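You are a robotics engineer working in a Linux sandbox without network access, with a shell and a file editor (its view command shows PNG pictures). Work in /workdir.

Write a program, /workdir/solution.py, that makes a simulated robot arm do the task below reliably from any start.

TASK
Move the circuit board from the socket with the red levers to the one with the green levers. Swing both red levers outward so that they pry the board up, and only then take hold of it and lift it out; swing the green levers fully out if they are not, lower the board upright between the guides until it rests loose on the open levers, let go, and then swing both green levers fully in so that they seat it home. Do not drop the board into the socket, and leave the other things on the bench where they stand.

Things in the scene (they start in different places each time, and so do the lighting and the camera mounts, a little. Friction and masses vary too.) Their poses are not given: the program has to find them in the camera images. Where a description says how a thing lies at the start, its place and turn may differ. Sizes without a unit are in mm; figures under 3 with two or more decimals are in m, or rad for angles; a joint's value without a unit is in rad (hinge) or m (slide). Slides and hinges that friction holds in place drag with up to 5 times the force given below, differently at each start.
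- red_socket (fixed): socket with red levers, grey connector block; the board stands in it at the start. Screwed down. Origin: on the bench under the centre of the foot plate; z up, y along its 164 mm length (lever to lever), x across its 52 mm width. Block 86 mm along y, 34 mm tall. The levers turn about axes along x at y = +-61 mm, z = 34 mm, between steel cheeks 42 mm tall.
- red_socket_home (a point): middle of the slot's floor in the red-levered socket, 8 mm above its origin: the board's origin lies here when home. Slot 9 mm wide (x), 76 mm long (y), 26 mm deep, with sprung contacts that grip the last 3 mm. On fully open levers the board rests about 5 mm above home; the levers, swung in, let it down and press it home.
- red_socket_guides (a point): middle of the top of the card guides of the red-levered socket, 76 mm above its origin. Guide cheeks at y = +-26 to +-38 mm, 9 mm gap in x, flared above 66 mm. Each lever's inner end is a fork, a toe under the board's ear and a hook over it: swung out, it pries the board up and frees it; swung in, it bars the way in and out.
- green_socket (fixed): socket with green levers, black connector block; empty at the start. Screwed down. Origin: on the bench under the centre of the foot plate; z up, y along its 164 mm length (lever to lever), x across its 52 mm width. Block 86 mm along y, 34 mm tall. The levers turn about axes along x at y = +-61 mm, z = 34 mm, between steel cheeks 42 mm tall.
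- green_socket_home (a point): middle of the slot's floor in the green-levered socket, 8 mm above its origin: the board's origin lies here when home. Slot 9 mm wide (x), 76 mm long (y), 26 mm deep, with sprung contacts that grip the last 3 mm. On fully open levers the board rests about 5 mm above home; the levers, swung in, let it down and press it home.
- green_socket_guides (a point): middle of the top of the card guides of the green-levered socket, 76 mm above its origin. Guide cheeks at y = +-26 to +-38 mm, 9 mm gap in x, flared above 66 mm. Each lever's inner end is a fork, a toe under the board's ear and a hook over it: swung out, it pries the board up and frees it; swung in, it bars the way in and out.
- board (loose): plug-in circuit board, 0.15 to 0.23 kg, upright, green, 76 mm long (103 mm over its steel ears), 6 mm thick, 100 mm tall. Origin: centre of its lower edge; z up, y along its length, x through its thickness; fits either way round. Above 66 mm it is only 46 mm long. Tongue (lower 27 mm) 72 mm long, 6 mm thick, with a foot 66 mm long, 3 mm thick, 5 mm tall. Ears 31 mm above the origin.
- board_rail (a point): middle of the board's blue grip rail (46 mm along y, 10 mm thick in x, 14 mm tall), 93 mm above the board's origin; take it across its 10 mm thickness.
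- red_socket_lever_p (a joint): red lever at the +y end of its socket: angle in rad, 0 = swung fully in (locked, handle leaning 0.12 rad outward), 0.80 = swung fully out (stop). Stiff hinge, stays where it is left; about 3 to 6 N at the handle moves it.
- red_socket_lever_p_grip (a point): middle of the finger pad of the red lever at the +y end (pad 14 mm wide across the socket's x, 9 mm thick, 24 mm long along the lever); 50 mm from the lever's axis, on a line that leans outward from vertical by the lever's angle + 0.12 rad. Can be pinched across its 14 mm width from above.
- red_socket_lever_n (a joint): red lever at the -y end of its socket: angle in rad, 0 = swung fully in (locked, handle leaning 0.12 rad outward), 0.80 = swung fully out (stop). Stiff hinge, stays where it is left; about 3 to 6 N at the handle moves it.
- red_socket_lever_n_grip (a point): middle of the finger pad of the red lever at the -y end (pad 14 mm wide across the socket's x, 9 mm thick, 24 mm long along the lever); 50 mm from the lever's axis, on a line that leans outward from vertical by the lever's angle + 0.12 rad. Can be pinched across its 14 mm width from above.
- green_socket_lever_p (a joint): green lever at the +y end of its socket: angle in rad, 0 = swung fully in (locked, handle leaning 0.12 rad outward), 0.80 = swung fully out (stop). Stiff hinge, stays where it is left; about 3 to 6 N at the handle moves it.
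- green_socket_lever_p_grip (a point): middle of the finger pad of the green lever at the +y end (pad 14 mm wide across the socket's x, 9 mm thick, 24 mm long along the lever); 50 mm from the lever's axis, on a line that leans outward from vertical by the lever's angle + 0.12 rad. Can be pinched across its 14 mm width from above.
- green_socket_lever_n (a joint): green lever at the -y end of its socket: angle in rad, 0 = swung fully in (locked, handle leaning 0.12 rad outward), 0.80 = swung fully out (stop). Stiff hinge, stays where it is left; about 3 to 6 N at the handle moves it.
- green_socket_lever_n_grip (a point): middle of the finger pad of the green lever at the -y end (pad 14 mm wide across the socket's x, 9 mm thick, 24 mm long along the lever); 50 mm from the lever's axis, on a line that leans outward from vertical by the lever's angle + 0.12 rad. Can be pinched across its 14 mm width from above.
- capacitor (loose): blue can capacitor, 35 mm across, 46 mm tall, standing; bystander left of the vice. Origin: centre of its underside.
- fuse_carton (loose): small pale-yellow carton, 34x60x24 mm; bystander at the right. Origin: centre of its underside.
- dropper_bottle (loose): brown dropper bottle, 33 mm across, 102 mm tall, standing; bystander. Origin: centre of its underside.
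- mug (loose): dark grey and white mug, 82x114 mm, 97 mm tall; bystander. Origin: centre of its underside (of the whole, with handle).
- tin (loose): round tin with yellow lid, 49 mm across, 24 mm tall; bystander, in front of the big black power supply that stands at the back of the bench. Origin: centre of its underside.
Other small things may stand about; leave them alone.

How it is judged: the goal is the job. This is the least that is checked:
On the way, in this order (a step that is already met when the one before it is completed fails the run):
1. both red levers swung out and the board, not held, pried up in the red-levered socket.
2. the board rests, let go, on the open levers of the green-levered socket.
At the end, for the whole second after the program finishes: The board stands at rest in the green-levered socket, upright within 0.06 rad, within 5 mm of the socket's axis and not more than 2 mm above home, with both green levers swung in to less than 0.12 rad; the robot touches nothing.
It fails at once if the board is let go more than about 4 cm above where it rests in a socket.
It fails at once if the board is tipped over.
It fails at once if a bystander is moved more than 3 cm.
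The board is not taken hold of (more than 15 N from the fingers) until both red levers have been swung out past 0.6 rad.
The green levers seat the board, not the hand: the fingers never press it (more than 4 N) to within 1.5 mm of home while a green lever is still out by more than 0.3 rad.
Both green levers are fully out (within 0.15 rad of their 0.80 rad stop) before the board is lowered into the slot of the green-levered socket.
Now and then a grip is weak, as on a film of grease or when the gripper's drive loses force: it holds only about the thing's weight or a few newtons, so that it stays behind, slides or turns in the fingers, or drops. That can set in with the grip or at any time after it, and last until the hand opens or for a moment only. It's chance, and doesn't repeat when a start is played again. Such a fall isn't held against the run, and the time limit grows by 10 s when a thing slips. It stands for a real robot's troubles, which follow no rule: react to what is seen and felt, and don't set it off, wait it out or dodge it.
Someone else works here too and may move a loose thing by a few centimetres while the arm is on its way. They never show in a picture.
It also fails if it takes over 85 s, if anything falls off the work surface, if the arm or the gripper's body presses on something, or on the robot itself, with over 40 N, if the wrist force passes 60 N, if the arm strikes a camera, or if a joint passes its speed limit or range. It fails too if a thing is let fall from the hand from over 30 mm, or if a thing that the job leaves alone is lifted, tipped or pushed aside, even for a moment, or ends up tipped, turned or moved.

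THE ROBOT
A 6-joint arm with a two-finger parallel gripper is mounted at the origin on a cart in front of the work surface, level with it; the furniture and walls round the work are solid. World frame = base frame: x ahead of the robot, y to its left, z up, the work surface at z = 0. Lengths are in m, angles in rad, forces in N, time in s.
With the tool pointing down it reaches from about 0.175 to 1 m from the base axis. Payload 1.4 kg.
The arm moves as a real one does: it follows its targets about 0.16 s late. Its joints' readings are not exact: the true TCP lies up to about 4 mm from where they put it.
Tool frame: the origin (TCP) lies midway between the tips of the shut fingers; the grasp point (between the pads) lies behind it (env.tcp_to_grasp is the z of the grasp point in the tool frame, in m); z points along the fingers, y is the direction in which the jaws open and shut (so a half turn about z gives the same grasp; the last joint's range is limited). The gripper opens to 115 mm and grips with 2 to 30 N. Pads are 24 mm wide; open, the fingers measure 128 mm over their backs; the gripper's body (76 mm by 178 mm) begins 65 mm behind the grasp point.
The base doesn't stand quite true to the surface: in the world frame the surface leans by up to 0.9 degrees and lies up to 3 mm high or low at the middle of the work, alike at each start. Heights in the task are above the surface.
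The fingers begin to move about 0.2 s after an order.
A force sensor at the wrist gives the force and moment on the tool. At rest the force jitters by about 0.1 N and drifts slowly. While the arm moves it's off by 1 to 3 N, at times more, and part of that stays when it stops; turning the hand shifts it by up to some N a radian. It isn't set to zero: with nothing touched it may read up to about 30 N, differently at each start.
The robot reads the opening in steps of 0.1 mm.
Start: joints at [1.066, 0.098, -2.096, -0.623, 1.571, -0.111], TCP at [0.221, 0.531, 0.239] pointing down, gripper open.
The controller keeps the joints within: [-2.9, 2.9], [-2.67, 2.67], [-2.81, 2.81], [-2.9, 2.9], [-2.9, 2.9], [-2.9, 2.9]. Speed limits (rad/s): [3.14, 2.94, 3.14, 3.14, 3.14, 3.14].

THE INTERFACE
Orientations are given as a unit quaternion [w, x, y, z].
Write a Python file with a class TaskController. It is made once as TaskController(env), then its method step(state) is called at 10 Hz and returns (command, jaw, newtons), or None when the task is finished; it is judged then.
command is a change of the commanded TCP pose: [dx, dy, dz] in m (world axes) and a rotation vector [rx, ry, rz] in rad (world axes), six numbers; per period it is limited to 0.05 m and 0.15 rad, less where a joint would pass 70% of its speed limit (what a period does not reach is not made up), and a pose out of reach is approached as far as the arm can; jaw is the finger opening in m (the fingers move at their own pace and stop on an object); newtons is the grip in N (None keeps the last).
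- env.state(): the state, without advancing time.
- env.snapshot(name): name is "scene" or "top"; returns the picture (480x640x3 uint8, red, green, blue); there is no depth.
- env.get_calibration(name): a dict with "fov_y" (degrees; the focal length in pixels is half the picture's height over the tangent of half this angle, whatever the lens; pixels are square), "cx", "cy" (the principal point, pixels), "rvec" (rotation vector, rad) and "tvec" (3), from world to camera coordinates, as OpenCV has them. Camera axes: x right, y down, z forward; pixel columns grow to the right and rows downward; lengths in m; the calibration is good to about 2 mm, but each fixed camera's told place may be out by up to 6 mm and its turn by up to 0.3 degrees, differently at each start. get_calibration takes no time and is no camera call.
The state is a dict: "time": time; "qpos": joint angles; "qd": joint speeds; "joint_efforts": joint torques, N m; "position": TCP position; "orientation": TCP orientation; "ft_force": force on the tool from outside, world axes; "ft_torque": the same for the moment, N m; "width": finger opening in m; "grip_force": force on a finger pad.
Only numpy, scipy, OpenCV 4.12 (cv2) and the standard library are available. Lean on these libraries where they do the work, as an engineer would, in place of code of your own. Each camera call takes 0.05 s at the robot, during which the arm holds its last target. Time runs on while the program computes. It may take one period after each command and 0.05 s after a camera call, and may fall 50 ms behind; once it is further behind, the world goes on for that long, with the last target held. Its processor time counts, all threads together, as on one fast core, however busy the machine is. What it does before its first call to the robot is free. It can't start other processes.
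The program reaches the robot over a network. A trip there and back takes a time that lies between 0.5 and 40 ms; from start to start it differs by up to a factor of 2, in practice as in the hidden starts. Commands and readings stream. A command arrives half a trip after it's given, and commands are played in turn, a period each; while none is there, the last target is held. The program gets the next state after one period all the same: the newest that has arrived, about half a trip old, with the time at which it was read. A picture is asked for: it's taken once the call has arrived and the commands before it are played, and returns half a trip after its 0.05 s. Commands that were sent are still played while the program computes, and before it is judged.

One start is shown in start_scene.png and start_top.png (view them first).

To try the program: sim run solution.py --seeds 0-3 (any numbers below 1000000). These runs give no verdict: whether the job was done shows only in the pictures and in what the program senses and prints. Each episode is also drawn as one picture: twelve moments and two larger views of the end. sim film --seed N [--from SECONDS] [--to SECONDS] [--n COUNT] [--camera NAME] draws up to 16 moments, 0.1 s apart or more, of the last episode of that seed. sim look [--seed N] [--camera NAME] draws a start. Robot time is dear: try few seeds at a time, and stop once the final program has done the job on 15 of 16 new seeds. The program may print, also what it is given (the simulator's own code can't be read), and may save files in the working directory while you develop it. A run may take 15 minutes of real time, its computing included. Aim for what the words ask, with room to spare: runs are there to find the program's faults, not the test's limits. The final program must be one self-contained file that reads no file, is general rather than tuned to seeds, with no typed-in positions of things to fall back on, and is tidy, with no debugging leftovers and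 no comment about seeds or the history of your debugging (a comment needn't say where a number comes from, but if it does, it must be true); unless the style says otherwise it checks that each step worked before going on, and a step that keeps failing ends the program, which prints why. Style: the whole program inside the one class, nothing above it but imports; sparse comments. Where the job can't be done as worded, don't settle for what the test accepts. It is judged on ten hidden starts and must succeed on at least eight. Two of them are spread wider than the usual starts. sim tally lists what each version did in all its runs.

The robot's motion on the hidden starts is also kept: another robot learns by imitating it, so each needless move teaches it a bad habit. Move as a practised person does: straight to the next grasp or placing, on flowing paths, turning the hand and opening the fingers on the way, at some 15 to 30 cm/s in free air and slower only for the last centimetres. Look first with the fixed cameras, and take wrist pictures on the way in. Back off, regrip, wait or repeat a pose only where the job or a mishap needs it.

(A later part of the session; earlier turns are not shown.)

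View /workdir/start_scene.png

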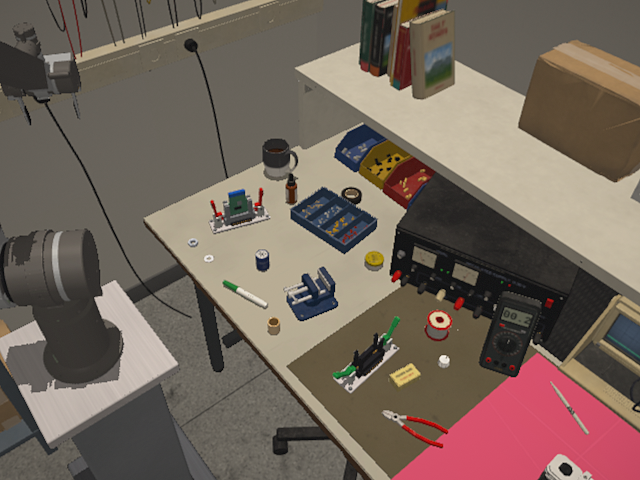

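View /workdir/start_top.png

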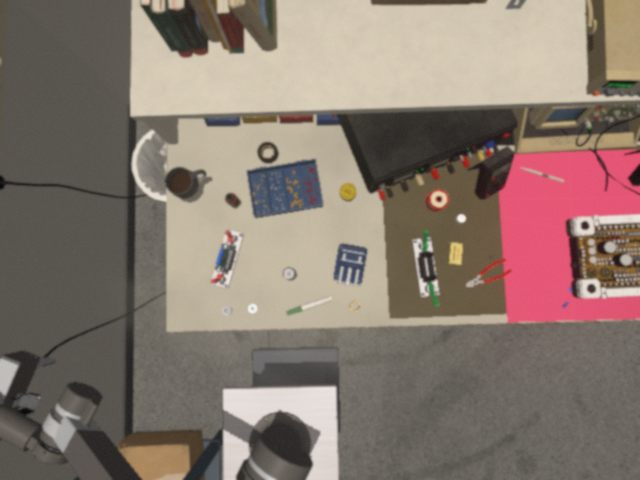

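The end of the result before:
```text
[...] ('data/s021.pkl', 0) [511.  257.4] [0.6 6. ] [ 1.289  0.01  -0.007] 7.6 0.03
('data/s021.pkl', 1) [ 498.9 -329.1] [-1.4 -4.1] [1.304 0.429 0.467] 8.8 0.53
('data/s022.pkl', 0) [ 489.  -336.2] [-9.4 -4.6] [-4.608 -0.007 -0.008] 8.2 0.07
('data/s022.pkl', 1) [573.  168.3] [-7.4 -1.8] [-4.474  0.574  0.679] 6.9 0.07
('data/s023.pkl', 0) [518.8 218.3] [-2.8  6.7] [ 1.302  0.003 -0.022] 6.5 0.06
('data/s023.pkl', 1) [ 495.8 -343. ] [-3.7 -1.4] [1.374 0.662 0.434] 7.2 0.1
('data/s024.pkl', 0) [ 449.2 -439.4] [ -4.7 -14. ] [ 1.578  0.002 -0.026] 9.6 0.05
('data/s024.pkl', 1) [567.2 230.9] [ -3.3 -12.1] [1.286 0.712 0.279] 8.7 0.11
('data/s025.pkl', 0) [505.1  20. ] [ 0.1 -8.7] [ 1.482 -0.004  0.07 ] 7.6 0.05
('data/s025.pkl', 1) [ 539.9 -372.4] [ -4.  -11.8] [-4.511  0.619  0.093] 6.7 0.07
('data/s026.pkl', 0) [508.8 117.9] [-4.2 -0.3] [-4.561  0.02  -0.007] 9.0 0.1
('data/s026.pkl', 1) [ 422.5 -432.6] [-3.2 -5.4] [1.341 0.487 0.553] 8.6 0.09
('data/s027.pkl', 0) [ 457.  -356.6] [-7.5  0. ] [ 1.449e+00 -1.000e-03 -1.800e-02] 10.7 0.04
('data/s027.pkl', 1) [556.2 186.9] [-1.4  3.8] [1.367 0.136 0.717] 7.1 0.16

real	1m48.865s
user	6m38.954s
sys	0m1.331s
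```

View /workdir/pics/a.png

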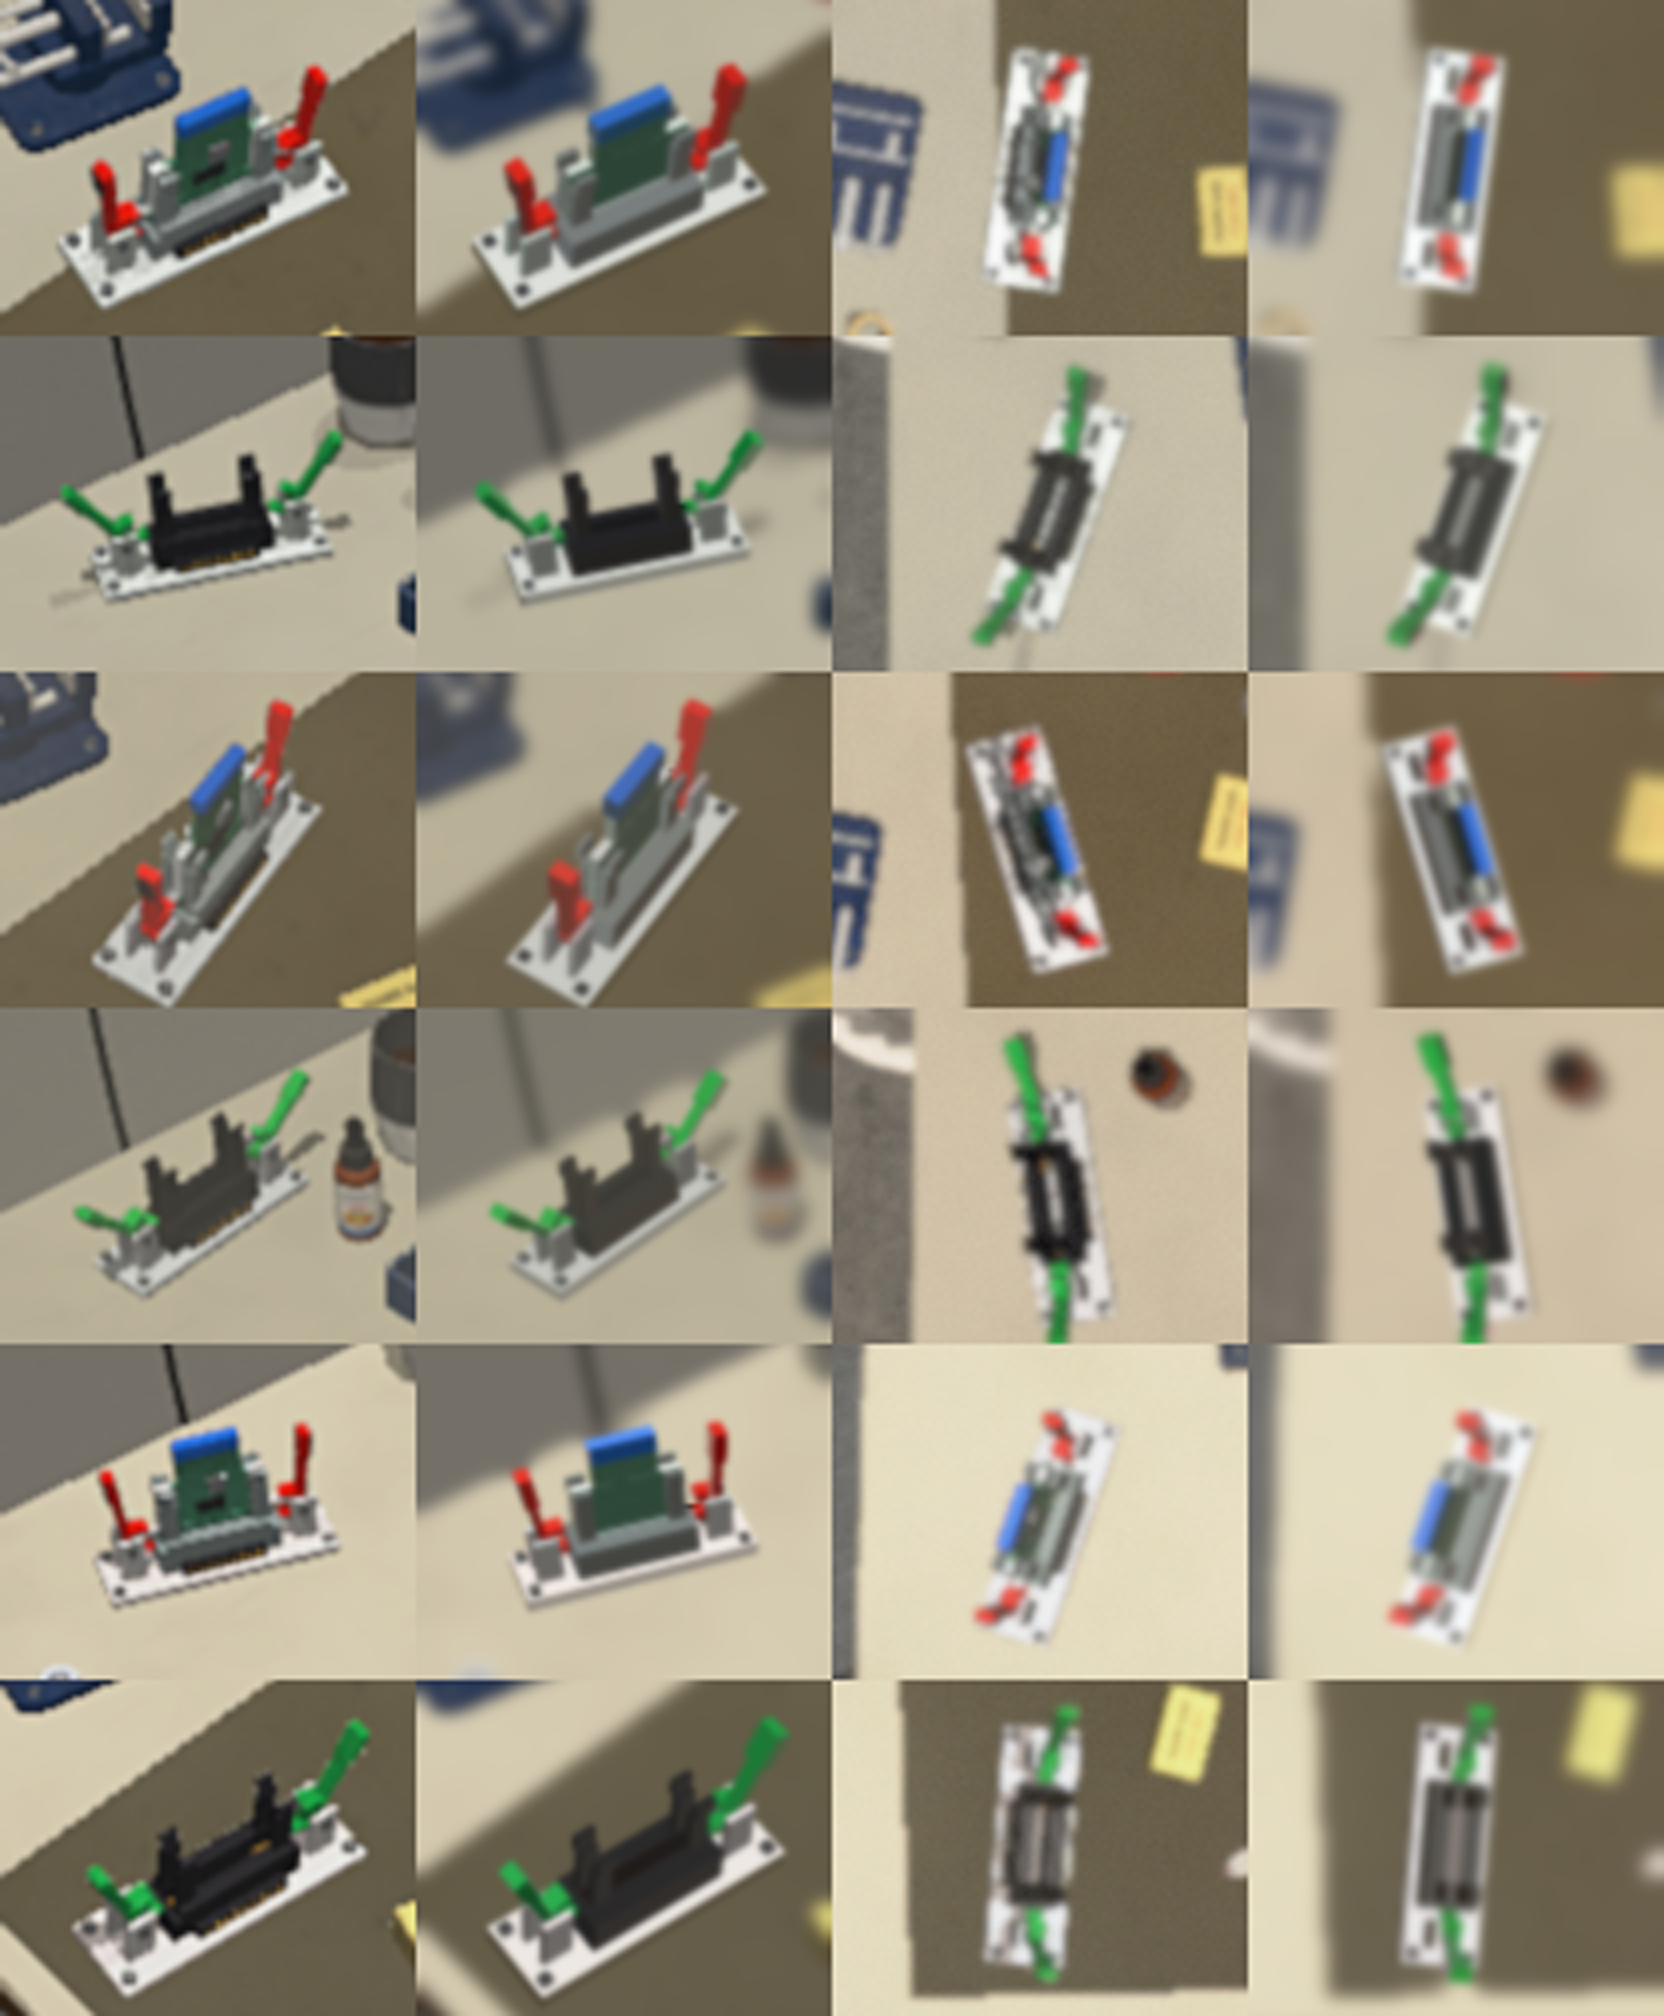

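```bash
cd /workdir; cat > base.py <<'E'
from types import SimpleNamespace

import cv2
import numpy as np
from scipy.ndimage import map_coordinates
from scipy.spatial.distance import cdist
from scipy.spatial.transform import Rotation, Slerp


class TaskController:
    DT = 0.1
    CAMERAS = ("scene", "top")
    BENCH = (0.0, 0.012, -0.0025)
    PIVOT_Y, PIVOT_Z, LEAN, STOP = 0.061, 0.034, 0.12, 0.80
    CROP, FINE = 112, 4
    CORNERS = np.array([[i, j, k] for i in (0, 1) for j in (0, 1) for k in (0, 1)])
    FACES = np.array([[0, 1, 3, 2], [4, 5, 7, 6], [0, 1, 5, 4], [2, 3, 7, 6], [0, 2, 6, 4], [1, 3, 7, 5]])

    def __init__(self, env):
        cv2.setNumThreads(1)
        self.env = env
        self.state = env.state()
        self.pos = np.array(self.state["position"])
        self.rot = Rotation.from_quat(np.roll(self.state["orientation"], -1))
        self.jaw, self.newtons = self.state["width"], 10.0
        self.plan = self.job()

    def step(self, state):
        self.state = state
        try:
            return next(self.plan, None)
        except RuntimeError as why:
            print("stopped:", why)
            return None

    @staticmethod
    def tint(image, channel):
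        image = image.astype(np.float32)
        own, rest = image[..., channel], np.maximum(image[..., channel - 1], image[..., channel - 2])
        return np.clip(((own - rest) / (own + 30) - 0.08) / 0.15, 0, 1)

    def camera(self, name):
        cal = self.env.get_calibration(name)
        R = cv2.Rodrigues(np.asarray(cal["rvec"], float))[0]
        return SimpleNamespace(name=name, R=R, eye=-R.T @ cal["tvec"], centre=np.array([cal["cx"], cal["cy"]]),
                               focal=240 / np.tan(np.radians(cal["fov_y"]) / 2), image=self.env.snapshot(name))

    @staticmethod
    def project(cam, points):
        p = (points - cam.eye) @ cam.R.T
        return p[..., :2] / p[..., 2:] * cam.focal + cam.centre

    def on_bench(self, points):
        return points + (points[..., :2] @ self.BENCH[:2] + self.BENCH[2])[..., None] * [0, 0, 1]

    def frame(self, yaw):
        return Rotation.from_rotvec([self.BENCH[1], -self.BENCH[0], 0]) * Rotation.from_rotvec([0, 0, yaw])

    def spot(self, channel):
        def sample(cam, image, points):
            uv = self.project(cam, self.on_bench(points))
            return map_coordinates(image, [uv[..., 1], uv[..., 0]], order=1)

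        def seen(masks, points, size):
            kernel = np.ones((size, size), np.uint8)
            return np.all([sample(c, cv2.dilate(m, kernel), points) > 0.4 for c, m in zip(self.cams, masks)], 0)

        masks = [self.tint(cam.image, channel) for cam in self.cams]
        hubs = np.mgrid[0.15:0.9:0.004, -0.75:0.65:0.004, 0.048:0.049].reshape(3, -1).T
        hubs = hubs[seen(masks, hubs, 7)]
        i, j = np.nonzero(np.triu(abs(cdist(hubs, hubs) - 0.126) < 0.002))
        mid, axis = (hubs[i] + hubs[j]) / 2 * [1, 1, 0], hubs[i] - hubs[j]
        if channel == 0:
            keep = seen([self.tint(self.cams[0].image, 2)], mid + [0, 0, 0.101], 5)
            mid, axis = mid[keep], axis[keep]
        if not len(mid):
            raise RuntimeError("a socket is not to be seen")
        axis /= np.linalg.norm(axis, axis=1)[:, None]
        angles, radii = np.linspace(0, self.STOP, 5), np.array([0.012, 0.026, 0.04, 0.054])
        along = np.multiply.outer([1, -1], self.PIVOT_Y + np.outer(np.sin(angles + self.LEAN), radii))
        up = self.PIVOT_Z + np.outer(np.cos(angles + self.LEAN), radii)
        points = mid[:, None, None, None] + along[..., None] * axis[:, None, None, None] + up[..., None] * [0, 0, 1]
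        score = 1
        for cam, mask in zip(self.cams, masks):
            ridge = np.maximum(cv2.GaussianBlur(mask, (0, 0), 2) - cv2.GaussianBlur(mask, (0, 0), 8), 0)
            score = score * sample(cam, ridge, points).mean(-1)
        best = score.max(2).prod(1).argmax()
        return mid[best], np.arctan2(-axis[best, 0], axis[best, 1]), angles[score[best].argmax(1)]

    def boxes(self, eye, angles, board):
        near_x, near_y = np.where(eye[:2] > 0, 1, -1)
        out = []

        def box(material, x, y, z, turn=np.eye(3), origin=(0, 0, 0)):
            out.append((material, (x, y, z), turn, origin))

        def lever(side):
            a = angles[int(side < 0)] + self.LEAN
            turn = [[1, 0, 0], [0, side * np.cos(a), side * np.sin(a)], [0, -np.sin(a), np.cos(a)]]
            box(1, (-near_x * 6.5, -near_x * 10), (side * 52, side * 70), (9, 42))
            for half, y, z in ((5.2, (-14.6, 1.8), (-9.7, -4.6)), (6, (-15.4, -1), (7.8, 12.7)),
                               (4.5, (-2.6, 2.6), (0, 38)), (6.7, (-4.2, 4.2), (38, 61.7))):
                box(2 + (side < 0), (-half, half), y, z, turn, (0, side * 61, 34))
            box(1, (near_x * 6.5, near_x * 10), (side * 52, side * 70), (9, 42))

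        def guides(side):
            for end in (-near_y, near_y):
                box(4, (side * 4.5, side * 8.6), (end * 26, end * 38), (32, 66))
                box(4, (side * 8, side * 11.6), (end * 26, end * 38), (66, 76))

        box(0, (-26, 26), (-82, 82), (0, 9))
        for x in (-1, 1):
            for y in (-1, 1):
                box(7, (x * 15.5, x * 22), (y * 72, y * 78), (9, 12.5))
        lever(-near_y)
        box(4, (-18, 18), (-43, 43), (9, 32))
        box(8, (-4.5, 4.5), (-38, 38), (33.9, 34))
        guides(-near_x)
        if board is not None:
            box(5, (-3, 3), (-38, 38), (34, board + 66))
            box(5, (-3, 3), (-23, 23), (board + 66, board + 86))
            box(6, (-5, 5), (-23, 23), (board + 86, board + 100))
        guides(near_x)
        lever(near_y)
        return map(np.array, zip(*out))

    def render(self, view, origin, shape):
        R = self.frame(shape[0]).as_matrix()
        eye = (view.cam.eye - origin) @ R * 1000
        material, span, turn, offset = self.boxes(eye, shape[1:3], shape[3] * 1000 if len(shape) > 3 else None)
        low, high = span.min(2), span.max(2)
        corners = (low[:, None] + self.CORNERS * (high - low)[:, None]) @ turn.transpose(0, 2, 1) + offset[:, None]
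        uv = self.project(view.cam, origin + corners @ R.T / 1000) + view.shift - view.corner
        uv = np.round(((uv + 0.5) * self.FINE - 0.5) * 16).astype(np.int32)
        eyes = np.einsum("ni,nij->nj", eye - offset, turn)
        labels = np.zeros((self.CROP * self.FINE,) * 2, np.uint8)
        for n, axis in np.argwhere((eyes < low) | (eyes > high)):
            face = self.FACES[2 * axis + (eyes[n, axis] > high[n, axis])]
            cv2.fillConvexPoly(labels, uv[n, face], int(1 + 3 * material[n] + axis), cv2.LINE_8, 4)
        return labels

    def shrink(self, view, fine):
        half = cv2.resize(fine, None, fx=0.5, fy=0.5, interpolation=cv2.INTER_AREA)
        small = cv2.resize(half, (self.CROP,) * 2, interpolation=cv2.INTER_AREA)
        return cv2.GaussianBlur(small.astype(np.float32), (0, 0), view.blur)

    def compare(self, view, origin, shape, steps):
        x, y = view.corner
        photo = cv2.GaussianBlur(view.cam.image[y:y + self.CROP, x:x + self.CROP].astype(np.float32), (0, 0), 0.6)
        labels = self.render(view, origin, shape)
        ids = np.flatnonzero(cv2.calcHist([labels], [0], None, [256], [0, 256]))
        cover = np.stack([self.shrink(view, cv2.compare(labels, int(i), cv2.CMP_EQ)) for i in ids], -1) / 255
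        clear = cv2.erode((cover[..., 0] > 0.97).astype(np.float32), None)
        used = cv2.erode(clear, None) == 0
        behind = cv2.GaussianBlur(photo * clear[..., None], (0, 0), 2)
        behind /= cv2.GaussianBlur(clear, (0, 0), 2)[..., None] + 1e-9
        A = cover[used][:, 1:]
        mean = A.T @ photo[used] / (A.sum(0)[:, None] + 1e-6)
        colours = np.linalg.solve(A.T @ A + 0.3 * np.eye(len(ids) - 1),
                                  A.T @ (photo - cover[..., :1] * behind)[used] + 0.3 * mean)
        table = np.zeros((256, 4), np.uint8)
        table[0, 3], table[ids[1:], :3] = 255, np.clip(colours, 0, 255)

        def paint(labels):
            rgba = self.shrink(view, table.view(np.uint32).take(labels)[..., None].view(np.uint8))
            return rgba[..., :3] + rgba[..., 3:] / 255 * behind

        model = paint(labels)
        columns = [model - photo] + [-g for g in np.gradient(model, axis=(1, 0))]
        columns += [(paint(self.render(view, origin, shape + h)) - paint(self.render(view, origin, shape - h))) / 2
                    for h in steps]
        columns = np.stack([c[used] for c in columns], -1)
        columns -= 0.6 * columns.mean(1, keepdims=True)
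        columns /= np.sqrt(1 + (columns[..., 0] ** 2).sum(1) / 30 ** 2)[:, None, None]
        columns = columns.reshape(-1, columns.shape[-1]).astype(float)
        return columns[:, 0], columns[:, 1:]

    def locate(self, channel):
        mid, yaw, angles = self.spot(channel)
        origin = self.on_bench(mid)
        shape = np.r_[yaw, angles] if channel else np.r_[yaw, 0, 0, 0.008]
        steps = np.diag([0.012, 0.03, 0.03, 0.001][:len(shape)])[:3]
        middle = origin + [0, 0, 0.045]
        views = [SimpleNamespace(cam=cam, shift=np.zeros(2), blur=blur, corner=np.clip(
            self.project(cam, middle).astype(int) - self.CROP // 2, 0, [640 - self.CROP, 480 - self.CROP]))
            for cam, blur in zip(self.cams, (0.75, 1.3))]
        for _ in range(20):
            H, g = np.eye(7), np.zeros(7)
            for k, view in enumerate(views):
                r, J = self.compare(view, origin, shape, steps)
                index = [2 * k, 2 * k + 1, 4, 5, 6]
                H[np.ix_(index, index)] += J.T @ J
                g[index] += J.T @ r
            delta = -1.5 * np.linalg.solve(H, g)
            shape = shape + delta[4:] @ steps
            for k, view in enumerate(views):
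                view.shift += delta[2 * k:2 * k + 2]
            if abs(delta[:4]).max() < 0.06 and abs(delta[4:]).max() < 0.25:
                break
        places = []
        for view in views:
            cam = view.cam
            ray = np.r_[(self.project(cam, middle) + view.shift - cam.centre) / cam.focal, 1] @ cam.R
            places.append(cam.eye + ray * (middle[2] - cam.eye[2]) / ray[2] - middle + origin)
        return SimpleNamespace(views=views, seen_at=origin, shape=shape, R=self.frame(shape[0]).as_matrix(),
                               origin=np.average(places, 0, (0.35, 0.65)), places=places, its=_)

    def send(self, pos=None, rot=None):
        pos, rot = self.pos if pos is None else pos, self.rot if rot is None else rot
        command = np.r_[pos - self.pos, (rot * self.rot.inv()).as_rotvec()]
        self.pos, self.rot = np.array(pos), rot
        return command, self.jaw, self.newtons

    def hold(self, periods):
        for _ in range(periods):
            yield self.send()

    def path(self, points, speed=0.28, accel=0.8, blend=0.06):
        points = [self.pos] + list(points)
        curve, t = [points[0][None]], np.linspace(0, 1, 24)[:, None]
        for a, b, c in zip(points, points[1:], points[2:]):
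            enter, leave = (b + (e - b) * min(0.5, blend / (np.linalg.norm(e - b) + 1e-9)) for e in (a, c))
            curve.append((1 - t) ** 2 * enter + 2 * t * (1 - t) * b + t ** 2 * leave)
        curve = np.vstack(curve + [points[-1]])
        length = np.r_[0, np.cumsum(np.linalg.norm(np.diff(curve, axis=0), axis=1) + 1e-9)]
        s, ds = np.linspace(0, length[-1], 200, retstep=True)
        at = lambda s: np.column_stack([np.interp(s, length, column) for column in curve.T])
        bend = np.linalg.norm(np.diff(at(s), 2, axis=0), axis=1) / ds ** 2
        limit = np.r_[0, np.minimum(speed ** 2, accel / (bend + 1e-9)), 0]
        v = np.sqrt((limit + 2 * accel * abs(s[:, None] - s)).min(1))
        times = np.r_[0, np.cumsum(2 * ds / (v[1:] + v[:-1]))]
        s = np.interp(np.linspace(0, times[-1], int(times[-1] / self.DT) + 2)[1:], times, s)
        return zip(at(s), s / length[-1])

    def move(self, points, rot=None, **pace):
        turn = Slerp([0, 1], Rotation.concatenate([self.rot, self.rot if rot is None else rot]))
        for pos, done in self.path(points, **pace):
            u = min(1.0, done / 0.85)
            yield self.send(pos, turn(u * u * (3 - 2 * u)))

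    def hand_turn(self, socket):
        x, y, z = socket.R.T
        options = [Rotation.from_matrix(np.column_stack([s * y, s * x, -z])) for s in (1, -1)]
        return max(options, key=lambda r: r.apply([1, 0, 0]) @ socket.origin)

    def pad(self, side, angle, r=0.052):
        return np.array([0, side * (self.PIVOT_Y + r * np.sin(angle + self.LEAN)),
                         self.PIVOT_Z + r * np.cos(angle + self.LEAN) + self.env.tcp_to_grasp])
E
cat > dev_tail.py <<'E'

import pickle, time
_Base=TaskController
class TaskController(_Base):
    def __init__(s,env):
        s.log=[];s.pics=[];s.tag='';s.key='%.5f'%env.get_calibration('top')['tvec'][1]
        super().__init__(env)
    def shot(s,tag): s.pics.append((tag,s.state,{n:s.env.snapshot(n) for n in s.CAMERAS}))
    def step(s,st):
        try: r=super().step(st)
        except Exception:
            import traceback;print(traceback.format_exc());r=None
        g=s.plan;names=[]
        while g is not None and hasattr(g,'gi_code'): names.append(g.gi_code.co_name);g=g.gi_yieldfrom
        s.log.append((dict(st),s.pos.copy(),s.jaw,s.newtons,s.tag+'/'.join(names[1:])))
        if r is None or len(s.log)%20==0:
            pickle.dump(dict(log=s.log,pics=s.pics if r is None else [],cal={n:s.env.get_calibration(n) for n in s.CAMERAS},socks=[(k.origin,k.R) for k in (s.red,s.green)] if hasattr(s,'green') else []),open('data/r_%s.pkl'%s.key,'wb'))
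        if len(s.log)==1: print('key',s.key)
        return r
E
cat base.py > e1.py; cat >> e1.py <<'E'

    def job(self):
        self.cams=[self.camera(n) for n in self.CAMERAS]
        self.red,self.green=self.locate(0),self.locate(1)
        for k in (self.red,self.green): print(k.places,k.shape,k.its)
        k=self.red;W=lambda p:k.origin+k.R@p
        self.jaw=.044
        p=W(self.pad(1,0))
        yield from self.move([p+[0,0,.08],p],self.hand_turn(k))
        yield from self.hold(5);self.shot('at');yield from self.hold(2)
        f0=self.state['ft_force']
        self.jaw,self.newtons=0,6
        yield from self.hold(12)
        self.tag='adm '
        for i in range(20):
            f=(self.state['ft_force']-f0)@k.R
            d=k.R[:,0]*f[0]*.00008;k.origin=k.origin+d
            yield self.send(self.pos+d)
        self.newtons=25;self.tag='stiff '
        yield from self.hold(5)
        for ax in (0,2):
          for d in (.001,-.002,.001):
            yield self.send(self.pos+k.R[:,ax]*d);yield from self.hold(5)
        self.tag='swing '
        for a in np.linspace(0,.9,25):
            yield self.send(W(self.pad(1,a)))
            if np.linalg.norm(self.state['ft_force']-f0)>35:break
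        yield from self.hold(4);self.shot('swung')
        self.jaw=.04
        yield from self.hold(8)
        yield from self.move([W([0,0,.15])]);yield from self.hold(4);self.shot('up')
E
cat dev_tail.py >> e1.py
cat > show.py <<'E'
import pickle,sys,numpy as np
d=pickle.load(open('data/r_%s.pkl'%sys.argv[1],'rb'));t0,t1=map(float,sys.argv[2:4]) if len(sys.argv)>2 else (0,999)
f0=None;F=lambda v,f='%6.1f':' '.join(f%x for x in v)
for st,c,j,n,tag in d['log']:
    if not t0<=st['time']<=t1: continue
    o,R=min(d['socks'],key=lambda k:np.linalg.norm(k[0]-st['position']))
    if f0 is None:f0,m0=st['ft_force'],st['ft_torque']
    print('%5.2f c'%st['time'],F((c-o)@R*1e3),'p',F((st['position']-o)@R*1e3),'F',F((st['ft_force']-f0)@R,'%5.1f'),'M',F((st['ft_torque']-m0)@R,'%5.2f'),'w %.0f %.1f g %.0f'%(j*1e3,st['width']*1e3,st['grip_force']),tag)
E
sim run e1.py --seeds 2 --film; python3 show.py 0.56532
```

```text
seed 2: ran (17.84 s, 1.12 s of it while the program computed)
  peaks (forces smoothed over 0.04 s; joint_speed as a share of its limit): {'wrist_N': 34.05, 'joint_speed': 0.31}
  printed:
    [array([0.47475994, 0.25885601, 0.00062   ]), array([0.48255179, 0.25299444, 0.00062   ])] [ 1.29238347  0.00294927 -0.00670357  0.008     ] 6
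    [array([ 0.49234286, -0.34018744, -0.006628  ]), array([ 0.49941741, -0.3451704 , -0.006628  ])] [1.26255723 0.67642681 0.54097421] 3
    key 0.56532
seed 2 drawn, picture: /workdir/pics/film_29_2.png
1 run
 0.00 c  199.6  323.0  233.2 p  201.8  325.9  234.1 F   0.0   0.0   0.0 M  0.00  0.00  0.00 w 44 115.1 g 0 move
 1.32 c  193.0  314.3  230.5 p  201.8  325.8  234.1 F  -0.1   0.2   0.0 M  0.02 -0.00  0.00 w 44 115.1 g 0 move
 1.43 c  182.1  300.0  226.1 p  201.0  324.0  233.9 F   0.0   0.2  -0.2 M  0.03 -0.03 -0.01 w 44 115.1 g 0 move
 1.52 c  167.2  280.2  220.0 p  196.4  317.5  232.0 F   0.6   0.2  -0.4 M  0.03 -0.02  0.00 w 44 105.2 g 0 move
 1.62 c  151.3  259.3  213.5 p  186.9  305.6  228.1 F   0.1   0.3  -0.5 M  0.03 -0.03  0.00 w 44 90.1 g 0 move
 1.73 c  135.5  238.4  207.0 p  173.7  288.4  222.8 F  -0.4  -0.0  -0.6 M  0.00 -0.05  0.00 w 44 74.4 g 0 move
 1.82 c  119.7  217.6  200.6 p  158.4  268.5  216.7 F   0.4  -0.5  -0.7 M -0.03 -0.07  0.01 w 44 58.4 g 0 move
 1.93 c  103.9  196.7  194.1 p  142.6  247.7  210.4 F  -0.8   1.3   0.3 M -0.04 -0.11  0.02 w 44 46.3 g 0 move
 2.02 c   88.0  175.8  187.6 p  126.8  226.9  204.0 F   0.5   1.0  -0.2 M -0.08 -0.15  0.02 w 44 44.3 g 0 move
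 2.12 c   72.2  154.9  181.2 p  111.0  206.0  197.5 F   0.1   0.6  -0.3 M -0.12 -0.19  0.03 w 44 44.1 g 0 move
 2.23 c   56.4  134.0  174.7 p   95.1  185.2  191.1 F   0.6   0.6  -0.7 M -0.17 -0.24  0.04 w 44 44.1 g 0 move
 2.33 c   40.8  113.4  168.3 p   79.4  164.3  185.4 F  -0.0   0.2  -0.4 M -0.21 -0.25  0.06 w 44 44.1 g 0 move
 2.42 c   27.8   96.3  161.2 p   63.7  143.4  179.4 F   0.5   1.1   0.5 M -0.28 -0.28  0.07 w 44 44.1 g 0 move
 2.52 c   18.0   83.5  152.2 p   48.1  122.9  173.0 F  -1.0   0.4   0.5 M -0.33 -0.28  0.08 w 44 44.1 g 0 move
 2.62 c   10.6   73.7  140.1 p   34.2  104.5  166.2 F  -1.0   0.2   0.3 M -0.38 -0.27  0.09 w 44 44.1 g 0 move
 2.73 c    6.5   68.5  125.7 p   23.0   89.5  158.3 F   0.2  -0.2  -0.5 M -0.40 -0.27  0.10 w 44 44.1 g 0 move
 2.83 c    5.4   67.3  107.6 p   14.5   78.0  147.9 F  -1.1   1.1  -0.4 M -0.43 -0.28  0.10 w 44 44.1 g 0 move
 2.92 c    5.2   67.3   89.0 p    8.9   70.6  134.7 F  -0.2   0.6   0.1 M -0.42 -0.27  0.11 w 44 44.1 g 0 move
 3.02 c    5.1   67.2   77.9 p    6.3   67.1  118.6 F  -0.9   0.0   0.2 M -0.41 -0.29  0.11 w 44 44.1 g 0 move
 3.12 c    5.1   67.2   74.1 p    5.1   66.5  100.2 F  -0.6   0.3  -0.2 M -0.41 -0.29  0.11 w 44 44.1 g 0 move
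 3.23 c    5.1   67.2   74.1 p    3.9   67.3   84.4 F  -1.0   0.2  -0.6 M -0.40 -0.29  0.11 w 44 44.1 g 0 hold
 3.33 c    5.1   67.2   74.1 p    3.5   67.7   76.1 F  -0.8   0.3  -0.3 M -0.39 -0.28  0.11 w 44 44.1 g 0 hold
 3.42 c    5.1   67.2   74.1 p    3.9   67.2   74.8 F  -0.6   0.3   0.0 M -0.40 -0.28  0.11 w 44 44.1 g 0 hold
 3.52 c    5.1   67.2   74.1 p    4.4   66.8   75.4 F  -0.6   0.3   0.0 M -0.40 -0.29  0.11 w 44 44.1 g 0 hold
 3.62 c    5.1   67.2   74.1 p    4.8   66.7   75.6 F  -0.8   0.2   0.1 M -0.40 -0.29  0.11 w 44 44.1 g 0 hold
 3.73 c    5.1   67.2   74.1 p    5.2   66.7   75.7 F  -0.7   0.5   0.3 M -0.39 -0.30  0.11 w 44 44.1 g 0 hold
 3.93 c    5.1   67.2   74.1 p    5.3   66.9   75.4 F  -0.5   0.3   0.2 M -0.40 -0.28  0.11 w 44 44.1 g 0 hold
 4.03 c    5.1   67.2   74.1 p    5.3   67.1   75.0 F  -0.6   0.3   0.1 M -0.39 -0.29  0.11 w 0 44.1 g 0 hold
 4.13 c    5.1   67.2   74.1 p    5.2   67.2   74.7 F  -0.5   0.4   0.2 M -0.39 -0.29  0.11 w 0 44.1 g 0 hold
 4.23 c    5.1   67.2   74.1 p    5.2   67.2   74.7 F  -0.7   0.6   0.3 M -0.40 -0.28  0.11 w 0 44.1 g 0 hold
 4.33 c    5.1   67.2   74.1 p    5.2   67.2   74.7 F  -0.6   0.3   0.3 M -0.39 -0.29  0.12 w 0 34.2 g 0 hold
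 4.43 c    5.1   67.2   74.1 p    4.2   66.9   74.4 F -12.1   5.8  11.0 M  0.61  2.05  0.00 w 0 23.1 g 6 hold
 4.53 c    5.1   67.2   74.1 p    4.1   66.9   74.4 F -12.6   4.4  13.3 M  0.30  2.12  0.03 w 0 22.8 g 6 hold
 4.63 c    5.1   67.2   74.1 p    4.1   66.9   74.4 F -12.6   4.4  13.1 M  0.31  2.12  0.03 w 0 22.8 g 6 hold
 4.73 c    5.1   67.2   74.1 p    4.1   66.9   74.4 F -12.5   4.4  13.3 M  0.30  2.11  0.03 w 0 22.8 g 6 hold
 4.83 c    5.1   67.2   74.1 p    4.1   66.9   74.4 F -12.6   4.3  13.2 M  0.30  2.12  0.02 w 0 22.8 g 6 hold
 4.93 c    5.1   67.2   74.1 p    4.1   66.9   74.4 F -12.6   4.3  13.2 M  0.30  2.12  0.03 w 0 22.8 g 6 hold
 5.03 c    5.1   67.2   74.1 p    4.1   66.9   74.4 F -12.6   4.6  13.0 M  0.30  2.11  0.03 w 0 22.8 g 6 hold
 5.13 c    5.1   67.2   74.1 p    4.1   66.9   74.4 F -12.6   4.4  13.1 M  0.31  2.12  0.03 w 0 22.8 g 6 hold
 5.23 c    4.1   67.2   74.1 p    4.1   66.9   74.4 F -12.6   4.4  13.2 M  0.30  2.12  0.03 w 0 22.8 g 6 adm 
 5.33 c    3.1   67.2   74.1 p    4.1   66.9   74.3 F -12.7   4.4  13.1 M  0.31  2.12  0.02 w 0 22.8 g 6 adm 
 5.43 c    2.2   67.2   74.1 p    3.8   66.9   74.3 F -12.4   3.9  13.0 M  0.20  2.12  0.03 w 0 22.2 g 6 adm 
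 5.53 c    1.2   67.2   74.1 p    3.0   66.8   74.2 F -12.6   3.9  13.3 M  0.15  2.09  0.04 w 0 20.6 g 6 adm 
 5.63 c    0.3   67.2   74.1 p    2.0   66.7   74.3 F -12.6   3.2  12.5 M  0.04  2.07  0.05 w 0 18.6 g 6 adm 
 5.73 c   -0.7   67.2   74.1 p    1.0   66.7   74.2 F -12.6   2.6  12.1 M -0.01  2.04  0.05 w 0 16.7 g 6 adm 
 5.83 c   -1.6   67.2   74.1 p    0.1   66.6   74.3 F -12.5   2.4  11.9 M -0.06  2.03  0.07 w 0 14.7 g 6 adm 
 5.93 c   -2.1   67.2   74.1 p   -0.4   66.7   74.3 F  -6.5  -0.0   5.0 M -0.52  0.88  0.06 w 0 14.5 g 6 adm 
 6.03 c   -2.2   67.2   74.1 p   -0.7   66.7   74.4 F  -2.2  -1.7   0.9 M -0.84  0.14  0.06 w 0 14.5 g 6 adm 
 6.13 c   -2.0   67.2   74.1 p   -0.9   66.7   74.5 F   1.9  -5.0  -4.7 M -1.40 -0.62  0.05 w 0 14.3 g 6 adm 
 6.23 c   -1.7   67.2   74.1 p   -1.1   66.9   74.5 F   4.1  -5.8  -7.5 M -1.56 -1.04  0.05 w 0 14.3 g 6 adm 
 6.33 c   -1.3   67.2   74.1 p   -1.1   66.9   74.5 F   4.2  -5.9  -7.6 M -1.56 -1.04  0.05 w 0 14.3 g 6 adm 
 6.43 c   -0.9   67.2   74.1 p   -1.1   66.9   74.5 F   4.1  -5.9  -7.4 M -1.56 -1.05  0.05 w 0 14.3 g 6 adm 
 6.53 c   -0.5   67.2   74.1 p   -1.1   66.9   74.5 F   4.2  -6.0  -7.5 M -1.55 -1.04  0.05 w 0 14.3 g 6 adm 
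 6.63 c   -0.2   67.2   74.1 p   -1.0   66.9   74.5 F   3.3  -5.2  -8.5 M -1.46 -0.89  0.05 w 0 14.3 g 6 adm 
 6.73 c    0.0   67.2   74.1 p   -0.9   66.9   74.5 F   2.2  -5.6  -8.6 M -1.52 -0.68  0.06 w 0 14.3 g 6 adm 
 6.83 c    0.2   67.2   74.1 p   -0.9   66.9   74.5 F   1.2  -5.5  -8.2 M -1.49 -0.50  0.07 w 0 14.3 g 6 adm 
 6.93 c    0.2   67.2   74.1 p   -0.8   66.9   74.5 F  -0.3  -4.7  -6.3 M -1.34 -0.24  0.07 w 0 14.3 g 6 adm 
 7.03 c    0.1   67.2   74.1 p   -0.7   66.8   74.5 F  -1.2  -4.5  -5.7 M -1.34 -0.05  0.08 w 0 14.3 g 6 adm 
 7.13 c   -0.0   67.2   74.1 p   -0.7   66.9   74.5 F  -2.3  -4.4  -5.1 M -1.30  0.12  0.08 w 0 14.5 g 6 adm 
 7.23 c   -0.0   67.2   74.1 p   -0.7   66.9   74.5 F  -2.4  -4.5  -5.0 M -1.31  0.12  0.08 w 0 14.5 g 6 stiff hold
 7.33 c   -0.0   67.2   74.1 p   -0.8   66.8   74.4 F  -2.3  -4.4  -5.2 M -1.34  0.21 -0.00 w 0 14.0 g 25 stiff hold
 7.43 c   -0.0   67.2   74.1 p   -0.8   66.8   74.4 F  -2.4  -4.4  -5.0 M -1.34  0.20 -0.01 w 0 14.0 g 25 stiff hold
 7.53 c   -0.0   67.2   74.1 p   -0.8   66.8   74.4 F  -2.5  -4.5  -4.9 M -1.34  0.21  0.00 w 0 14.0 g 25 stiff hold
 7.63 c   -0.0   67.2   74.1 p   -0.8   66.8   74.4 F  -2.4  -4.4  -5.2 M -1.34  0.21 -0.00 w 0 14.0 g 25 stiff hold
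 7.73 c    1.0   67.2   74.1 p   -0.8   66.8   74.4 F  -2.4  -4.5  -5.0 M -1.34  0.20 -0.01 w 0 14.0 g 25 stiff 
 7.83 c    1.0   67.2   74.1 p   -0.8   66.8   74.4 F  -2.5  -4.6  -5.1 M -1.34  0.21 -0.00 w 0 14.0 g 25 stiff hold
 7.93 c    1.0   67.2   74.1 p   -0.6   66.8   74.4 F  -5.3  -3.0  -1.7 M -1.09  0.72 -0.00 w 0 14.0 g 25 stiff hold
 8.03 c    1.0   67.2   74.1 p   -0.5   66.8   74.4 F  -6.7  -2.3   0.3 M -0.96  1.02  0.00 w 0 14.0 g 25 stiff hold
 8.13 c    1.0   67.2   74.1 p   -0.5   66.8   74.4 F  -6.7  -2.4   0.1 M -0.97  1.02 -0.00 w 0 14.0 g 25 stiff hold
 8.23 c    1.0   67.2   74.1 p   -0.5   66.8   74.4 F  -6.7  -2.3   0.2 M -0.95  1.02  0.00 w 0 14.0 g 25 stiff hold
 8.33 c   -1.0   67.2   74.1 p   -0.6   66.8   74.4 F  -6.9  -2.2   0.0 M -0.96  1.03  0.00 w 0 14.0 g 25 stiff 
 8.43 c   -1.0   67.2   74.1 p   -0.5   66.8   74.4 F  -6.8  -2.2   0.3 M -0.96  1.03  0.00 w 0 14.0 g 25 stiff hold
 8.53 c   -1.0   67.2   74.1 p   -0.6   66.8   74.4 F  -4.8  -2.1   1.8 M -0.94  0.67 -0.00 w 0 14.0 g 25 stiff hold
 8.63 c   -1.0   67.2   74.1 p   -0.7   66.8   74.4 F  -3.7  -3.2   0.1 M -1.11  0.41 -0.01 w 0 14.0 g 25 stiff hold
 8.73 c   -1.0   67.2   74.1 p   -0.8   66.8   74.4 F  -2.5  -4.7  -2.6 M -1.38  0.19 -0.01 w 0 14.0 g 25 stiff hold
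 8.83 c   -1.0   67.2   74.1 p   -0.8   66.8   74.4 F  -2.4  -4.7  -2.4 M -1.37  0.18 -0.01 w 0 14.0 g 25 stiff hold
 8.93 c   -0.0   67.2   74.1 p   -0.8   66.8   74.4 F  -2.2  -4.8  -2.5 M -1.37  0.17 -0.01 w 0 14.0 g 25 stiff 
 9.03 c   -0.0   67.2   74.1 p   -0.8   66.8   74.4 F  -2.3  -4.5  -2.6 M -1.37  0.18 -0.02 w 0 14.0 g 25 stiff hold
 9.13 c   -0.0   67.2   74.1 p   -0.8   66.8   74.4 F  -2.4  -4.7  -2.6 M -1.38  0.17 -0.01 w 0 14.0 g 25 stiff hold
 9.23 c   -0.0   67.2   74.1 p   -0.8   66.8   74.4 F  -2.7  -4.3  -2.7 M -1.31  0.23 -0.01 w 0 14.0 g 25 stiff hold
 9.33 c   -0.0   67.2   74.1 p   -0.7   66.8   74.4 F  -2.7  -4.2  -2.9 M -1.30  0.22 -0.01 w 0 14.0 g 25 stiff hold
 9.43 c   -0.0   67.2   74.1 p   -0.8   66.8   74.4 F  -2.4  -4.2  -2.8 M -1.30  0.23  0.00 w 0 14.0 g 25 stiff hold
 9.53 c    0.0   67.2   75.1 p   -0.8   66.8   74.4 F  -2.7  -4.3  -2.6 M -1.31  0.23 -0.00 w 0 14.0 g 25 stiff 
 9.63 c    0.0   67.2   75.1 p   -0.8   66.8   74.4 F  -2.7  -4.3  -2.8 M -1.31  0.23 -0.01 w 0 14.0 g 25 stiff hold
 9.73 c    0.0   67.2   75.1 p   -0.8   66.9   74.5 F  -1.1  -6.4  -7.3 M -1.72 -0.11 -0.01 w 0 14.0 g 25 stiff hold
 9.83 c    0.0   67.2   75.1 p   -0.9   67.1   74.4 F   0.7  -7.6 -10.6 M -1.94 -0.42 -0.01 w 0 14.0 g 25 stiff hold
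 9.93 c    0.0   67.2   75.1 p   -0.9   67.1   74.5 F   0.8  -7.6 -10.5 M -1.94 -0.43 -0.00 w 0 14.0 g 25 stiff hold
10.03 c    0.0   67.2   75.1 p   -0.9   67.1   74.4 F   0.8  -7.5 -10.2 M -1.95 -0.44 -0.00 w 0 14.0 g 25 stiff hold
10.13 c    0.0   67.2   73.1 p   -0.9   67.1   74.4 F   0.8  -7.5 -10.3 M -1.95 -0.44 -0.00 w 0 14.0 g 25 stiff 
10.23 c    0.0   67.2   73.1 p   -0.9   67.1   74.5 F   0.8  -7.4 -10.4 M -1.95 -0.44 -0.01 w 0 14.0 g 25 stiff hold
10.33 c    0.0   67.2   73.1 p   -0.7   67.0   74.3 F  -4.2  -0.2   1.5 M -0.62  0.56  0.01 w 0 14.0 g 25 stiff hold
10.43 c    0.0   67.2   73.1 p   -0.4   66.9   74.3 F  -9.7   4.4  11.1 M  0.22  1.64  0.00 w 0 14.0 g 25 stiff hold
10.53 c    0.0   67.2   73.1 p   -0.4   66.9   74.3 F -10.0   4.5  10.4 M  0.21  1.68 -0.00 w 0 14.0 g 25 stiff hold
10.63 c    0.0   67.2   73.1 p   -0.4   66.9   74.3 F -10.0   4.6  10.0 M  0.21  1.68  0.01 w 0 14.0 g 25 stiff hold
10.73 c    0.0   67.2   74.1 p   -0.4   66.9   74.3 F  -9.9   4.5  10.2 M  0.22  1.67 -0.01 w 0 14.0 g 25 stiff 
10.83 c    0.0   67.2   74.1 p   -0.4   66.9   74.3 F  -9.8   4.3  10.3 M  0.19  1.64  0.00 w 0 14.0 g 25 stiff hold
10.93 c    0.0   67.2   74.1 p   -0.4   66.9   74.3 F  -9.3   3.5   8.6 M  0.04  1.54 -0.01 w 0 14.0 g 25 stiff hold
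11.03 c    0.0   67.2   74.1 p   -0.5   67.0   74.3 F  -7.6   0.6   4.9 M -0.43  1.18  0.00 w 0 14.0 g 25 stiff hold
11.13 c    0.0   67.2   74.1 p   -0.5   67.0   74.3 F  -7.4   0.4   4.8 M -0.47  1.15 -0.00 w 0 14.0 g 25 stiff hold
11.23 c    0.0   67.2   74.1 p   -0.5   67.0   74.3 F  -7.3   0.6   4.8 M -0.47  1.14 -0.00 w 0 14.0 g 25 stiff hold
11.33 c    0.0   67.2   74.1 p   -0.6   67.0   74.3 F  -7.1   0.5   4.8 M -0.48  1.14 -0.00 w 0 14.0 g 25 swing 
11.43 c   -0.0   69.2   73.9 p   -0.5   67.0   74.3 F  -7.1   0.6   5.0 M -0.48  1.14 -0.00 w 0 14.0 g 25 swing 
11.53 c   -0.0   71.1   73.5 p   -0.5   67.0   74.3 F  -7.3   0.2   4.7 M -0.53  1.14 -0.00 w 0 14.0 g 25 swing 
11.63 c   -0.0   73.0   73.1 p   -0.6   67.1   74.4 F  -5.3  -6.3  -1.9 M -1.72  0.74  0.00 w 0 14.0 g 25 swing 
11.73 c   -0.0   74.9   72.6 p   -0.7   68.0   74.3 F  -4.6  -9.5  -3.7 M -2.40  0.65  0.04 w 0 14.0 g 25 swing 
11.83 c    0.0   76.7   72.1 p   -0.7   69.3   74.1 F  -4.6 -10.8  -3.6 M -2.67  0.63  0.01 w 0 14.0 g 25 swing 
11.93 c   -0.0   78.6   71.4 p   -0.6   71.0   73.8 F  -5.2 -10.4  -1.8 M -2.57  0.77 -0.01 w 0 14.0 g 25 swing 
12.03 c   -0.0   80.4   70.7 p   -0.6   72.7   73.4 F  -6.1 -10.2  -0.6 M -2.51  0.92 -0.01 w 0 14.0 g 25 swing 
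12.13 c    0.0   82.2   70.0 p   -0.6   74.4   73.0 F  -6.7 -10.0   0.2 M -2.46  1.09 -0.04 w 0 14.0 g 25 swing 
12.23 c   -0.0   84.0   69.2 p   -0.6   76.1   72.6 F  -7.1 -10.2   1.1 M -2.46  1.14 -0.03 w 0 14.0 g 25 swing 
12.33 c   -0.0   85.7   68.3 p   -0.6   77.9   72.1 F  -6.6 -10.7  -1.3 M -2.58  1.09 -0.05 w 0 14.0 g 25 swing 
12.43 c    0.0   87.4   67.3 p   -0.6   79.6   71.5 F  -6.7 -11.0  -1.9 M -2.67  1.08 -0.06 w 0 14.0 g 25 swing 
12.53 c    0.0   89.1   66.3 p   -0.6   81.0   71.0 F  -8.3 -10.1   1.8 M -2.54  1.39 -0.05 w 0 14.2 g 25 swing 
12.63 c   -0.0   90.7   65.2 p   -0.5   82.5   70.3 F -10.1  -9.3   5.3 M -2.45  1.73 -0.06 w 0 14.2 g 25 swing 
12.73 c   -0.0   92.3   64.1 p   -0.4   83.9   69.6 F -11.2  -8.0   8.7 M -2.23  2.03 -0.07 w 0 14.2 g 25 swing 
12.83 c    0.0   93.8   62.9 p   -0.4   85.4   68.8 F -12.3  -5.9  12.5 M -1.92  2.31 -0.08 w 0 14.3 g 25 swing 
12.93 c   -0.0   95.3   61.6 p   -0.3   87.0   67.9 F -14.5  -4.8  15.5 M -1.71  2.64 -0.10 w 0 14.3 g 26 swing 
13.03 c    0.0   96.7   60.3 p   -0.2   88.5   66.9 F -15.2  -2.8  17.8 M -1.37  2.86 -0.13 w 0 14.3 g 26 swing 
13.13 c   -0.0   98.1   58.9 p   -0.2   90.2   65.8 F -16.3  -0.9  21.1 M -1.05  3.05 -0.16 w 0 14.5 g 26 swing 
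13.23 c    0.0   99.5   57.5 p   -0.2   91.8   64.6 F -17.2   0.7  23.6 M -0.81  3.23 -0.16 w 0 14.5 g 26 swing 
13.33 c    0.0  100.7   56.0 p   -0.2   93.8   63.0 F -16.8   2.2  23.3 M -0.52  3.16 -0.21 w 0 14.6 g 25 swing 
13.43 c   -0.0  102.0   54.5 p   -0.2   95.5   61.4 F -16.6   3.5  22.7 M -0.29  3.09 -0.23 w 0 14.6 g 25 swing 
13.53 c    0.0  103.1   53.0 p   -0.2   97.2   59.8 F -16.4   4.7  24.6 M -0.15  3.12 -0.23 w 0 14.6 g 25 swing 
13.63 c    0.0  104.3   51.4 p   -0.3   98.8   58.1 F -16.0   4.7  23.3 M -0.09  2.97 -0.22 w 0 14.6 g 25 swing 
13.73 c    0.0  105.3   49.7 p   -0.3  100.3   56.3 F -15.4   5.2  22.8 M -0.02  2.88 -0.23 w 0 14.7 g 25 swing 
13.83 c    0.0  105.3   49.7 p   -0.3  101.7   54.6 F -15.1   5.1  21.8 M  0.05  2.78 -0.25 w 0 14.7 g 25 swing hold
13.93 c    0.0  105.3   49.7 p   -0.3  103.0   52.9 F -14.1   4.9  20.3 M  0.00  2.60 -0.25 w 0 14.7 g 25 swing hold
14.03 c    0.0  105.3   49.7 p   -0.1  103.2   52.4 F -18.4   7.7  29.1 M  0.46  3.37 -0.30 w 0 14.7 g 25 swing hold
14.13 c    0.0  105.3   49.7 p   -0.1  103.2   52.4 F -17.9   6.9  28.0 M  0.35  3.28 -0.30 w 0 14.7 g 25 swing hold
14.23 c    0.0  105.3   49.7 p   -0.1  103.2   52.4 F -17.9   7.0  27.8 M  0.33  3.28 -0.30 w 40 14.7 g 25 swing hold
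14.43 c    0.0  105.3   49.7 p   -0.1  103.2   52.5 F -17.8   6.9  27.4 M  0.31  3.27 -0.30 w 40 14.7 g 25 swing hold
14.53 c    0.0  105.3   49.7 p   -0.1  103.2   52.5 F -17.7   6.9  27.4 M  0.32  3.27 -0.30 w 40 14.7 g 25 swing hold
14.63 c    0.0  105.3   49.7 p    0.7  104.9   51.4 F  -0.4   0.4   0.2 M -0.40 -0.30  0.11 w 40 24.6 g 0 swing hold
14.73 c    0.0  105.3   49.7 p    0.6  105.5   50.6 F  -0.4   0.4   0.1 M -0.39 -0.29  0.11 w 40 37.3 g 0 swing hold
14.83 c    0.0  105.3   49.7 p    0.4  105.6   50.3 F  -0.5   0.4  -0.0 M -0.40 -0.30  0.12 w 40 39.6 g 0 swing hold
14.93 c    0.0  105.3   49.7 p    0.3  105.6   50.2 F  -0.4   0.3  -0.2 M -0.40 -0.30  0.11 w 40 39.9 g 0 swing hold
15.03 c    0.0  105.3   49.7 p    0.3  105.4   50.3 F  -0.5   0.4   0.1 M -0.40 -0.29  0.11 w 40 40.0 g 0 swing hold
15.13 c    0.0  102.6   52.3 p    0.3  105.4   50.3 F  -0.5   0.5   0.1 M -0.39 -0.29  0.11 w 40 40.0 g 0 swing move
15.23 c    0.0   94.5   60.0 p    0.2  105.5   50.2 F  -0.4   0.4   0.1 M -0.39 -0.30  0.11 w 40 40.0 g 0 swing move
15.33 c   -0.0   81.0   72.9 p   -0.2  104.7   50.5 F  -0.1   1.2  -0.1 M -0.37 -0.30  0.11 w 40 40.0 g 0 swing move
15.43 c    0.0   62.4   90.5 p   -0.6   99.2   55.3 F  -0.5   1.1  -0.3 M -0.37 -0.29  0.11 w 40 40.0 g 0 swing move
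15.53 c    0.0   42.9  109.2 p   -0.4   87.9   66.1 F  -0.8   1.2  -1.0 M -0.37 -0.30  0.10 w 40 40.0 g 0 swing move
15.63 c   -0.0   24.3  126.8 p    0.0   71.7   81.6 F  -0.5   1.0  -0.2 M -0.39 -0.30  0.11 w 40 40.0 g 0 swing move
15.73 c    0.0   10.8  139.7 p    0.7   52.5  100.3 F   0.1   0.4   0.7 M -0.40 -0.30  0.11 w 40 40.0 g 0 swing move
15.83 c    0.0    2.7  147.4 p    1.2   33.2  119.1 F  -0.3   0.5   0.7 M -0.42 -0.29  0.10 w 40 40.0 g 0 swing move
15.93 c    0.0    0.0  150.0 p    1.5   17.0  135.0 F   0.1  -0.5   0.7 M -0.43 -0.30  0.11 w 40 40.0 g 0 swing move
16.03 c    0.0    0.0  150.0 p    1.4    6.2  145.5 F  -0.9  -0.1   0.6 M -0.43 -0.29  0.10 w 40 40.0 g 0 swing hold
16.13 c    0.0    0.0  150.0 p    1.0    1.2  149.9 F  -0.5   0.4   0.1 M -0.42 -0.29  0.11 w 40 40.0 g 0 swing hold
16.23 c    0.0    0.0  150.0 p    0.2    0.7  149.9 F  -0.6   0.1   0.1 M -0.39 -0.29  0.12 w 40 40.0 g 0 swing hold
16.33 c    0.0    0.0  150.0 p   -0.1    1.0  149.6 F  -0.4   0.4   0.0 M -0.40 -0.29  0.10 w 40 40.0 g 0 swing hold
16.43 c    0.0    0.0  150.0 p   -0.1    0.9  149.6 F  -0.5   0.3  -0.1 M -0.39 -0.29  0.10 w 40 40.0 g 0 swing
```

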